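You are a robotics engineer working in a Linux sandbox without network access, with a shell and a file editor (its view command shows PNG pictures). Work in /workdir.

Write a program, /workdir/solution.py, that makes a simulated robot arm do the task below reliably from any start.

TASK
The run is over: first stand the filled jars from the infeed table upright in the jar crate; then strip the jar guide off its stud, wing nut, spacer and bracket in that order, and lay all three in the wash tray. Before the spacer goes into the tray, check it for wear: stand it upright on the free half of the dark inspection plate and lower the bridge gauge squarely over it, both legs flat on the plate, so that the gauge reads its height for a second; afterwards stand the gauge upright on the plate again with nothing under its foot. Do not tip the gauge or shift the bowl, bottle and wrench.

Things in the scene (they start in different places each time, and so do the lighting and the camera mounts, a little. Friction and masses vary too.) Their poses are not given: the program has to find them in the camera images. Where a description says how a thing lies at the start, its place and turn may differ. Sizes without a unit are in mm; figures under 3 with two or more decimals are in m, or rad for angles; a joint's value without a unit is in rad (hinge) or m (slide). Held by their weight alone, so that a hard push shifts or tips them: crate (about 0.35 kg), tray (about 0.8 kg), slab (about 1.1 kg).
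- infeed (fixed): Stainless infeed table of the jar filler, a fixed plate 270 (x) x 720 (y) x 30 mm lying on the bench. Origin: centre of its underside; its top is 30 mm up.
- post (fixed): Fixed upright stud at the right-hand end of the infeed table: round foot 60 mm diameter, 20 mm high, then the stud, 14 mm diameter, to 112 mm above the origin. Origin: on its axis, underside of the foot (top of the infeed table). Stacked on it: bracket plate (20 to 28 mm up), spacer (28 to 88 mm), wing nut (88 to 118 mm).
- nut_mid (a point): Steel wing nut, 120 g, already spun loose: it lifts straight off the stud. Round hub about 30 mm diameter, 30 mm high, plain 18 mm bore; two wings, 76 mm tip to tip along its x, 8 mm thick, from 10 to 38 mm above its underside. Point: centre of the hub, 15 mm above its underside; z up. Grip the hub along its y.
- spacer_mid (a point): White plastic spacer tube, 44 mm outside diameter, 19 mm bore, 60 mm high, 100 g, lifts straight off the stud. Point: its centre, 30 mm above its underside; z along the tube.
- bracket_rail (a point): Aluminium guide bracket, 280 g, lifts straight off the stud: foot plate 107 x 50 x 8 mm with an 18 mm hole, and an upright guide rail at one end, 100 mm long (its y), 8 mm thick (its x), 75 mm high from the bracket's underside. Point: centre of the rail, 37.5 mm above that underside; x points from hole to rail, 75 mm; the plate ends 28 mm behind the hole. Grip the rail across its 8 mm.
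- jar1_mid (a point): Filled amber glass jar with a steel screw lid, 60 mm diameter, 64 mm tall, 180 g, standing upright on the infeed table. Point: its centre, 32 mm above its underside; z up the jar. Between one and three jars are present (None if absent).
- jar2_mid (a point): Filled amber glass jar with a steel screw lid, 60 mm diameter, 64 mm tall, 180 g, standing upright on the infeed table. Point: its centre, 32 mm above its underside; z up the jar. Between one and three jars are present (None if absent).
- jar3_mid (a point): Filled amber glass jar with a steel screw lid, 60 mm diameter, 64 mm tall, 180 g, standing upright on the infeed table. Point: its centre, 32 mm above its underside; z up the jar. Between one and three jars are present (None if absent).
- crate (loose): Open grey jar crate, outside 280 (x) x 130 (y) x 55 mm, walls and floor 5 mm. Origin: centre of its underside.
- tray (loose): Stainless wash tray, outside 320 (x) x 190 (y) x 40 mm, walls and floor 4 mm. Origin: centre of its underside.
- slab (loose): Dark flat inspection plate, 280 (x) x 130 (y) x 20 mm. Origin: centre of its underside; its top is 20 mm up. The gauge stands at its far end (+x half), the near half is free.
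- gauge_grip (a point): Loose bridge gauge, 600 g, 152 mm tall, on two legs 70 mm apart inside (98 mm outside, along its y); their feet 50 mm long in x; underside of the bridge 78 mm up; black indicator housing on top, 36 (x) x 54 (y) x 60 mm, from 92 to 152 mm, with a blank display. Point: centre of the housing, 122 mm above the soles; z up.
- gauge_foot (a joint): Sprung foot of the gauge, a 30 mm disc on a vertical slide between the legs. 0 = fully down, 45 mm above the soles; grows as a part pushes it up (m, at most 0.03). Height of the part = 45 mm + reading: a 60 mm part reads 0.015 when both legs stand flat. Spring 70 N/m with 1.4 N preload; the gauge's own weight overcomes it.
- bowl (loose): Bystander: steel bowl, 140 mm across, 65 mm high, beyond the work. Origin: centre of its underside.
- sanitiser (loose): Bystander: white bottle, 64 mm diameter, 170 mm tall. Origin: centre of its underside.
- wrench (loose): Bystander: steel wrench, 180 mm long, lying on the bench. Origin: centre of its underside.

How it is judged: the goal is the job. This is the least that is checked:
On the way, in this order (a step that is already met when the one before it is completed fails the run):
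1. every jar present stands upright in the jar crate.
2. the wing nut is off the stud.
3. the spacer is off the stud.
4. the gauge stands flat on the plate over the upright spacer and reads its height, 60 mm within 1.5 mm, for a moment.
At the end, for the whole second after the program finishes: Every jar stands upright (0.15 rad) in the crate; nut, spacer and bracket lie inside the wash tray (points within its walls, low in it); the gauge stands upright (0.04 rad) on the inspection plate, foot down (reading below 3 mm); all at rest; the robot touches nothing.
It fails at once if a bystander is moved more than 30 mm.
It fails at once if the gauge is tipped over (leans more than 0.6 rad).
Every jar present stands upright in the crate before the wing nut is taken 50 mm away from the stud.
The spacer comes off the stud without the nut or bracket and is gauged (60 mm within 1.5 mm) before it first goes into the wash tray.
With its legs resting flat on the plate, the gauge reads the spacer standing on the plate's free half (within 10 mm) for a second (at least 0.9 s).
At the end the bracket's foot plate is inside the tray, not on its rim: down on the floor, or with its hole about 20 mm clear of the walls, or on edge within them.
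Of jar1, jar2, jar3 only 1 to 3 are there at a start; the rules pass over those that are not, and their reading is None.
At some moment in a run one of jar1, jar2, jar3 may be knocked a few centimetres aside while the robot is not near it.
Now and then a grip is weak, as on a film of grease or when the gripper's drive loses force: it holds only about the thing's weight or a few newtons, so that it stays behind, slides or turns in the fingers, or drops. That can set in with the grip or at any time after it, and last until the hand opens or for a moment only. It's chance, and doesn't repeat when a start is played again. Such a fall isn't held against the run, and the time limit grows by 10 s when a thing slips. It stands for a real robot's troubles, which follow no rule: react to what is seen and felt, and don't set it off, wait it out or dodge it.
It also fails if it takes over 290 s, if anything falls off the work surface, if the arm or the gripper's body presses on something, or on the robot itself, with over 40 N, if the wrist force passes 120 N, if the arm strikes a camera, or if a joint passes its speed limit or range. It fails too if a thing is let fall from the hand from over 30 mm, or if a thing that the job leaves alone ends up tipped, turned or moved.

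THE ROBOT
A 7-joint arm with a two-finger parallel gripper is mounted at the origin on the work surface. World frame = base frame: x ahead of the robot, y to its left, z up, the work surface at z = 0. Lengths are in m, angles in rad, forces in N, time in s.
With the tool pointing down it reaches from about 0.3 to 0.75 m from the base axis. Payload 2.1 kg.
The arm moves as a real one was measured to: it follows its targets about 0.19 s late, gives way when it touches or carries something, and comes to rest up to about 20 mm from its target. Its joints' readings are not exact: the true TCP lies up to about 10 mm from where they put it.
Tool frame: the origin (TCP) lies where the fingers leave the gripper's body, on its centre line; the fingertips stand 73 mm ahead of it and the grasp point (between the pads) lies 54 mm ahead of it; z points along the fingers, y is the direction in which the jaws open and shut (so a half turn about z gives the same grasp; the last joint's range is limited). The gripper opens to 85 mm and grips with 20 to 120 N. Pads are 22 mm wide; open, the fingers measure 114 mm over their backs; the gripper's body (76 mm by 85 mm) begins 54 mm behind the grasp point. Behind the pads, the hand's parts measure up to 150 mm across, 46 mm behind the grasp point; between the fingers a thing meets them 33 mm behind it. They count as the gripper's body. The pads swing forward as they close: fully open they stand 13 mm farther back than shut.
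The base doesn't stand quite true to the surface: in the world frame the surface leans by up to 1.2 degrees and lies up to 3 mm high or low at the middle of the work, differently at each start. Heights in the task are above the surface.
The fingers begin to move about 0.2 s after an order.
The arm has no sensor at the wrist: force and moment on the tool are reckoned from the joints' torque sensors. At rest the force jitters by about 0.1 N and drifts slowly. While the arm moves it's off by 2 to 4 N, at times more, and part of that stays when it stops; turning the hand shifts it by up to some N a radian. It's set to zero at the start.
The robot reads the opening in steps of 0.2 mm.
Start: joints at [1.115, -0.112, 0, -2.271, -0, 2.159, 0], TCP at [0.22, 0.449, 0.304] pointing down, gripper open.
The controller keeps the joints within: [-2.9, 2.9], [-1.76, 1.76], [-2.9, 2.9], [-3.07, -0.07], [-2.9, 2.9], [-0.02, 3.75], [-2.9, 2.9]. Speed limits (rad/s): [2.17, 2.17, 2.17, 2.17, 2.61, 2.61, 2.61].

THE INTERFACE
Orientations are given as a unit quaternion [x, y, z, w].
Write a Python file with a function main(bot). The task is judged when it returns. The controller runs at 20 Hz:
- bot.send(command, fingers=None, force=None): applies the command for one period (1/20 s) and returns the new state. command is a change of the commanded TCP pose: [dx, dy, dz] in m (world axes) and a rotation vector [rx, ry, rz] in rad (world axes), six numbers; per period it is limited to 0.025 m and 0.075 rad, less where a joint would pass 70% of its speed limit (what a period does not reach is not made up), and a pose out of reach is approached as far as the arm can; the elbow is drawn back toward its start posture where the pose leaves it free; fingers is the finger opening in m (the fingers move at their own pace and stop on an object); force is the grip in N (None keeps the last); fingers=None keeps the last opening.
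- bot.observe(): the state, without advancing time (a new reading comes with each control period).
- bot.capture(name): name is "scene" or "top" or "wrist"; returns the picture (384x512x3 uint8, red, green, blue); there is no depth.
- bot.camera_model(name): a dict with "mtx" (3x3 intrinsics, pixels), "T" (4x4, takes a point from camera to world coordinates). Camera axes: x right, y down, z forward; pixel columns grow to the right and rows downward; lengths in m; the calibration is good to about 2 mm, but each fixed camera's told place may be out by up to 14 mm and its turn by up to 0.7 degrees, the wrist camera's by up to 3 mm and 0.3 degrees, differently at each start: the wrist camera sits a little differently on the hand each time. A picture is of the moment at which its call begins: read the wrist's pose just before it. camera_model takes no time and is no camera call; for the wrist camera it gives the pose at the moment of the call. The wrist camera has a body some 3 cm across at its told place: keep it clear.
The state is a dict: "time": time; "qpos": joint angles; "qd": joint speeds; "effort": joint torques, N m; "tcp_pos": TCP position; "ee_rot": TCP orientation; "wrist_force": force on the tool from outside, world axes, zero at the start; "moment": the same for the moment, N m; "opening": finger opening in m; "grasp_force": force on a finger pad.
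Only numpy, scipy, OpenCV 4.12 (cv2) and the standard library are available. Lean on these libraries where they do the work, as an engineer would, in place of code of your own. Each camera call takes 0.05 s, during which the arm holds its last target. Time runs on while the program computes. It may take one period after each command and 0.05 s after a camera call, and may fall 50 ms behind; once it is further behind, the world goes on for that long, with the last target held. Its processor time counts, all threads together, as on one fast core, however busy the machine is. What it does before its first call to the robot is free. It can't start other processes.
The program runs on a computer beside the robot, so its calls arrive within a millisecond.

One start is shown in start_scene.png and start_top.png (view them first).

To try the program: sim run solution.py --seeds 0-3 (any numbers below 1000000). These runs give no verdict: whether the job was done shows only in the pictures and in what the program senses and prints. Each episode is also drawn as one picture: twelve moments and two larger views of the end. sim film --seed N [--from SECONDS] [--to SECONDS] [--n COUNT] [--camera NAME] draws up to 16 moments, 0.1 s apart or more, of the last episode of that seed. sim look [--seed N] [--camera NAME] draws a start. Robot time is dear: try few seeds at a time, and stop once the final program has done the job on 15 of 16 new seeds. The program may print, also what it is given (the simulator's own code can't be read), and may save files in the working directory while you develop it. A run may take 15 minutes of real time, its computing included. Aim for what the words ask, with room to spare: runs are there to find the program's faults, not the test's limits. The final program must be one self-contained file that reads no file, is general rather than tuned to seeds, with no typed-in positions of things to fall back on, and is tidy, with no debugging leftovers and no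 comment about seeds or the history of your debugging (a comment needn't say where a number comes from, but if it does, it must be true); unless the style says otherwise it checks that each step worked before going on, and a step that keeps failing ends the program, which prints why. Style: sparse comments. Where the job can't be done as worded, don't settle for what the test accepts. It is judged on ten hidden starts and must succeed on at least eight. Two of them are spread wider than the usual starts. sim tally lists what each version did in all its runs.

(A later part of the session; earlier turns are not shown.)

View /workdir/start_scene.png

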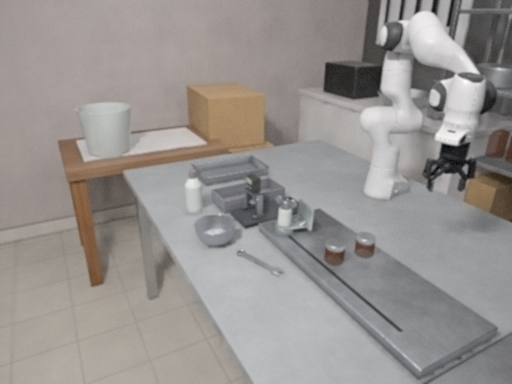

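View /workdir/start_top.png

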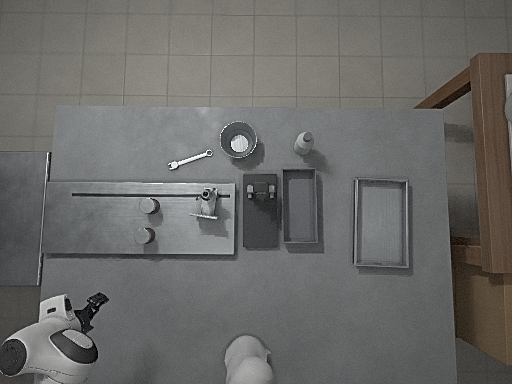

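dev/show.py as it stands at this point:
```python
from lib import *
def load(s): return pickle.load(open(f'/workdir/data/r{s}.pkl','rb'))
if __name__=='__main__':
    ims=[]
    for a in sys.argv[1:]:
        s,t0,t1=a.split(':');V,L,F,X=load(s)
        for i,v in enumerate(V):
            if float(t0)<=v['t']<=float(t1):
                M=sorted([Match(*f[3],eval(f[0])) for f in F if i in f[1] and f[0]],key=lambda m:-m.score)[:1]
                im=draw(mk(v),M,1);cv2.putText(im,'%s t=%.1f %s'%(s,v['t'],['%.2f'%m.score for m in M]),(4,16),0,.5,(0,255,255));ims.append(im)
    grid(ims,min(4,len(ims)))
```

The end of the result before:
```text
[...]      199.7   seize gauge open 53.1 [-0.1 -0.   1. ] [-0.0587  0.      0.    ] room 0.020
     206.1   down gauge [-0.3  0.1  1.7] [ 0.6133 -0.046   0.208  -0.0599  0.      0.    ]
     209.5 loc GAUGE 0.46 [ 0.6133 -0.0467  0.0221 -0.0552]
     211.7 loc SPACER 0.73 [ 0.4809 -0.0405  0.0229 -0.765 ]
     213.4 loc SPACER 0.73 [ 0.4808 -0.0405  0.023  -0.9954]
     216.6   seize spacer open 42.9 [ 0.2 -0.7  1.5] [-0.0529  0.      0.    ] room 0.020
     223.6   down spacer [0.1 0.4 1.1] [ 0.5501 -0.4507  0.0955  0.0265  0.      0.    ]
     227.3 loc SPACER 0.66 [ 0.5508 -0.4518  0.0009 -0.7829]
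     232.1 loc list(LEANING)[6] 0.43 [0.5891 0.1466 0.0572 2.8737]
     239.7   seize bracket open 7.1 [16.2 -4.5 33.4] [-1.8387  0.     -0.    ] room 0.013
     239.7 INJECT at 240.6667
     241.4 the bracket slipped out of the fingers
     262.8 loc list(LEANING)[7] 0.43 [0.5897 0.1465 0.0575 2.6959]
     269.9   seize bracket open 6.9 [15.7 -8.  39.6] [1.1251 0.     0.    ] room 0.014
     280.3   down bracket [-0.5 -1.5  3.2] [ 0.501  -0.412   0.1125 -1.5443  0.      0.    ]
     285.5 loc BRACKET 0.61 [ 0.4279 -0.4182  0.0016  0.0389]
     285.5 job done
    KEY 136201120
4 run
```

```bash
cd /workdir; python3 dev/show.py 4:97.5:99 5:73:75 5:90.5:92 5:101:104 7:76:78 7:133:135 ;  sim film --seed 5 --from 78 --to 84 --n 12 --camera wrist; cp $(ls -t pics/part_* | head -1) f.png; for s in 1 4 5 7; do cp data/r$s.pkl data/re$s.pkl; done; python3 - <<'E'
import sys;sys.path.insert(0,'dev')
from show import *
for s,a,b,k in ((4,101.6,102.8,2),(5,78.6,81,2),(5,94.8,96.6,2)):
  L=load(s)[1];print(load(s)[3])
  for l in L[(L[:,0]>a)&(L[:,0]<b)][::k]: print('%.2f'%l[0],l[1:4],np.round(l[4:7]*1e3),np.round(l[10:13]),'%.0f %.0f'%(l[13]*1e3,l[14]),np.round(l[15:22],2))
E
```

View /workdir/m.png

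View /workdir/f.png

```text
picture: /workdir/pics/part_5_5.png
{'INFEED': array([ 0.525,  0.419,  0.   , -0.002]), 'SLAB': array([ 0.447, -0.215,  0.002,  0.014]), 'TRAY': array([ 0.519, -0.499,  0.007, -0.042]), 'CRATE': array([ 0.454, -0.073,  0.003,  0.004]), 'POST': array([0.594, 0.143, 0.033, 0.072])}
101.62 [ 0.468 -0.183  0.237] [1. 0. 0.] [3. 5. 3.] 60 0 [-0.37 -0.01  0.   -2.34 -0.03  2.34  0.84]
101.72 [ 0.468 -0.183  0.231] [ 1.  0. -0.] [5. 3. 1.] 60 0 [-0.37  0.    0.   -2.35 -0.03  2.36  0.84]
101.83 [ 0.468 -0.183  0.225] [ 1.  0. -0.] [2. 4. 1.] 60 0 [-0.37  0.01  0.   -2.35 -0.03  2.37  0.84]
101.92 [ 0.468 -0.183  0.219] [1. 0. 0.] [5. 5. 0.] 60 0 [-0.37  0.02  0.   -2.36 -0.03  2.39  0.84]
102.03 [ 0.468 -0.183  0.213] [1. 0. 0.] [4. 6. 0.] 60 0 [-0.37  0.03  0.   -2.36 -0.03  2.4   0.84]
102.12 [ 0.468 -0.183  0.207] [1. 0. 0.] [4. 4. 0.] 60 0 [-0.37  0.04  0.   -2.36 -0.03  2.42  0.84]
102.22 [ 0.468 -0.183  0.201] [ 1.  0. -0.] [3. 4. 1.] 60 0 [-0.37  0.05  0.   -2.37 -0.03  2.43  0.84]
102.33 [ 0.468 -0.183  0.195] [ 1.  0. -0.] [3. 5. 2.] 60 0 [-0.37  0.07  0.   -2.37 -0.03  2.45  0.84]
102.42 [ 0.468 -0.184  0.189] [ 1.  1. -0.] [4. 4. 2.] 60 0 [-0.37  0.08  0.   -2.38 -0.03  2.46  0.84]
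102.53 [ 0.469 -0.184  0.187] [ 0.  1. -1.] [1. 6. 7.] 60 3 [-0.37  0.08  0.   -2.38 -0.03  2.48  0.84]
102.62 [ 0.469 -0.184  0.187] [-0.  0.  0.] [ 0.  7. 11.] 60 5 [-0.37  0.08  0.   -2.38 -0.03  2.48  0.84]
102.72 [ 0.469 -0.184  0.187] [-0.  0.  0.] [3. 6. 5.] 60 3 [-0.37  0.08  0.   -2.38 -0.03  2.48  0.84]
{'INFEED': array([ 0.519,  0.431,  0.006, -0.005]), 'SLAB': array([ 0.437, -0.054, -0.003, -0.03 ]), 'TRAY': array([ 0.5  , -0.399, -0.005, -0.008]), 'CRATE': array([ 0.42 , -0.197, -0.004, -0.016]), 'POST': array([ 0.593,  0.139,  0.033, -0.005])}
78.64 [ 0.384 -0.056  0.131] [ 14.   2. -37.] [-0. -2.  0.] 70 0 [-2.02 -0.19  1.89 -3.02 -0.2   3.63  0.34]
78.74 [ 0.384 -0.054  0.13 ] [ 13.   0. -37.] [-0. -2. -0.] 70 0 [-2.04 -0.2   1.91 -3.02 -0.21  3.64  0.36]
78.84 [ 0.385 -0.053  0.128] [ 12.  -1. -35.] [ 0. -1.  0.] 70 0 [-2.06 -0.21  1.93 -3.02 -0.22  3.64  0.37]
78.94 [ 0.386 -0.055  0.128] [ 11.  -1. -34.] [ 0. -1.  0.] 70 0 [-2.08 -0.22  1.94 -3.01 -0.24  3.65  0.38]
79.04 [ 0.387 -0.055  0.127] [ 10.   1. -34.] [-0. -1.  1.] 70 0 [-2.1  -0.23  1.96 -3.01 -0.25  3.66  0.39]
79.14 [ 0.388 -0.055  0.126] [  9.   1. -33.] [ 1. -1.  0.] 70 0 [-2.12 -0.23  1.98 -3.   -0.26  3.66  0.4 ]
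79.24 [ 0.389 -0.054  0.125] [  8.   0. -32.] [-1. -1.  2.] 70 0 [-2.13 -0.24  1.99 -3.   -0.27  3.66  0.41]
79.34 [ 0.39  -0.054  0.124] [  7.  -0. -31.] [-1. -1.  2.] 70 0 [-2.15 -0.25  2.01 -3.   -0.27  3.67  0.42]
79.44 [ 0.39  -0.055  0.123] [  7.   0. -30.] [ 0. -1.  2.] 70 0 [-2.16 -0.26  2.02 -2.99 -0.28  3.67  0.43]
79.54 [ 0.391 -0.055  0.122] [  6.   0. -29.] [ 0. -1.  2.] 64 0 [-2.18 -0.26  2.03 -2.99 -0.29  3.68  0.44]
79.64 [ 0.392 -0.055  0.121] [  5.   1. -28.] [ 0. -1.  1.] 50 0 [-2.19 -0.27  2.04 -2.99 -0.29  3.68  0.44]
79.74 [ 0.392 -0.055  0.121] [  5.   0. -27.] [-0.  1.  2.] 34 0 [-2.2  -0.27  2.05 -2.98 -0.3   3.69  0.45]
79.84 [ 0.393 -0.055  0.12 ] [  4.   0. -27.] [-1. -0.  5.] 28 36 [-2.21 -0.28  2.06 -2.98 -0.3   3.69  0.45]
79.94 [ 0.394 -0.055  0.12 ] [  3.   0. -27.] [-3. -0.  7.] 28 37 [-2.22 -0.28  2.07 -2.98 -0.31  3.7   0.46]
80.04 [ 0.395 -0.055  0.12 ] [-0.  0.  0.] [-0.  0.  3.] 28 36 [-2.23 -0.28  2.08 -2.98 -0.31  3.7   0.46]
80.14 [ 0.398 -0.057  0.124] [-2.  1. -1.] [-4. -0. 14.] 19 40 [-2.22 -0.28  2.06 -2.97 -0.31  3.71  0.46]
80.24 [ 0.398 -0.056  0.125] [-5.  2. -6.] [ 0.  0. -0.] 32 0 [-2.2  -0.28  2.05 -2.97 -0.3   3.7   0.46]
80.34 [ 0.396 -0.054  0.122] [-3.  0. -3.] [2. 0. 3.] 47 0 [-2.2  -0.28  2.05 -2.98 -0.3   3.69  0.46]
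80.44 [ 0.395 -0.054  0.121] [-1. -1. -1.] [ 1. -0.  1.] 58 0 [-2.2  -0.28  2.06 -2.98 -0.3   3.69  0.46]
80.54 [ 0.395 -0.055  0.12 ] [-1. -1. -0.] [ 1. -1.  1.] 58 0 [-2.2  -0.28  2.06 -2.98 -0.3   3.69  0.46]
80.64 [ 0.394 -0.056  0.12 ] [-1.  1. -0.] [ 1. -2. -0.] 58 0 [-2.21 -0.28  2.06 -2.98 -0.3   3.69  0.46]
80.74 [ 0.394 -0.056  0.121] [-0.  1. -0.] [ 1. -2. -1.] 58 0 [-2.21 -0.28  2.06 -2.98 -0.3   3.69  0.46]
80.84 [ 0.395 -0.058  0.125] [-1.  2. -1.] [-0.  0. -1.] 58 0 [-2.17 -0.27  2.02 -2.98 -0.27  3.69  0.43]
80.94 [ 0.397 -0.061  0.138] [-4.  6. -8.] [-1. -2. -2.] 58 0 [-2.07 -0.23  1.95 -3.   -0.16  3.69  0.35]
{'INFEED': array([ 0.519,  0.431,  0.006, -0.005]), 'SLAB': array([ 0.437, -0.054, -0.003, -0.03 ]), 'TRAY': array([ 0.5  , -0.399, -0.005, -0.008]), 'CRATE': array([ 0.42 , -0.197, -0.004, -0.016]), 'POST': array([ 0.593,  0.139,  0.033, -0.005])}
94.81 [ 0.427 -0.067  0.11 ] [ 22.  -2. 132.] [ 2. -2.  1.] 70 0 [-0.43  0.46  0.34 -2.07  2.87  3.73 -2.83]
94.91 [ 0.428 -0.067  0.105] [ 21.  -2. 131.] [ 2. -1.  0.] 70 0 [-0.42  0.47  0.33 -2.06  2.87  3.72 -2.83]
95.01 [ 0.429 -0.068  0.1  ] [ 20.  -2. 130.] [ 1. -1.  0.] 70 0 [-0.41  0.49  0.32 -2.06  2.86  3.72 -2.83]
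95.11 [ 0.43  -0.068  0.095] [ 19.  -2. 129.] [ 3. -1.  1.] 70 0 [-0.41  0.5   0.32 -2.05  2.86  3.72 -2.83]
95.21 [ 0.431 -0.068  0.09 ] [ 18.  -2. 128.] [ 2. -1.  1.] 70 0 [-0.4   0.52  0.31 -2.04  2.86  3.72 -2.83]
95.31 [ 0.432 -0.068  0.085] [ 17.  -1. 127.] [ 2.  0. 31.] 70 18 [-0.39  0.53  0.3  -2.03  2.85  3.71 -2.83]
95.41 [ 0.433 -0.068  0.085] [-0. -0. -0.] [-2.  1. 19.] 70 9 [-0.39  0.54  0.3  -2.02  2.85  3.72 -2.83]
95.51 [ 0.433 -0.068  0.085] [-1. -0.  0.] [-7.  2. 54.] 70 27 [-0.37  0.54  0.29 -2.02  2.85  3.72 -2.82]
95.61 [ 0.435 -0.061  0.088] [-2. -3. -1.] [-11.   5.  76.] 57 39 [-0.34  0.53  0.27 -2.02  2.85  3.73 -2.79]
95.71 [ 0.437 -0.054  0.09 ] [ -4. -11.  -4.] [-13.   6.  67.] 43 73 [-0.32  0.53  0.28 -2.02  2.84  3.74 -2.78]
95.81 [ 0.437 -0.055  0.09 ] [ -5. -14.  -5.] [-11.  13.  78.] 43 78 [-0.32  0.53  0.28 -2.01  2.83  3.74 -2.78]
95.91 [ 0.438 -0.057  0.09 ] [0. 0. 0.] [-9. 14. 78.] 43 76 [-0.33  0.53  0.29 -2.01  2.83  3.74 -2.77]
96.01 [ 0.439 -0.058  0.09 ] [-1.  2.  0.] [-9. 11. 73.] 43 73 [-0.34  0.54  0.3  -2.    2.83  3.75 -2.77]
96.11 [ 0.44  -0.058  0.091] [-2.  3.  0.] [-7.  8. 70.] 43 74 [-0.34  0.54  0.3  -2.    2.82  3.75 -2.77]
96.21 [ 0.44  -0.058  0.091] [-2.  2.  2.] [-7.  6. 62.] 43 71 [-0.35  0.54  0.3  -2.    2.82  3.75 -2.76]
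96.31 [ 0.439 -0.058  0.091] [-2.  2.  8.] [-3.  6. 48.] 43 64 [-0.35  0.54  0.31 -2.    2.82  3.75 -2.76]
96.41 [ 0.439 -0.059  0.091] [0. 0. 0.] [ 0.  5. 33.] 43 58 [-0.37  0.54  0.32 -2.    2.82  3.75 -2.76]
96.51 [ 0.439 -0.059  0.091] [0. 1. 0.] [-2.  8. 48.] 43 60 [-0.38  0.54  0.33 -2.    2.82  3.76 -2.76]
```

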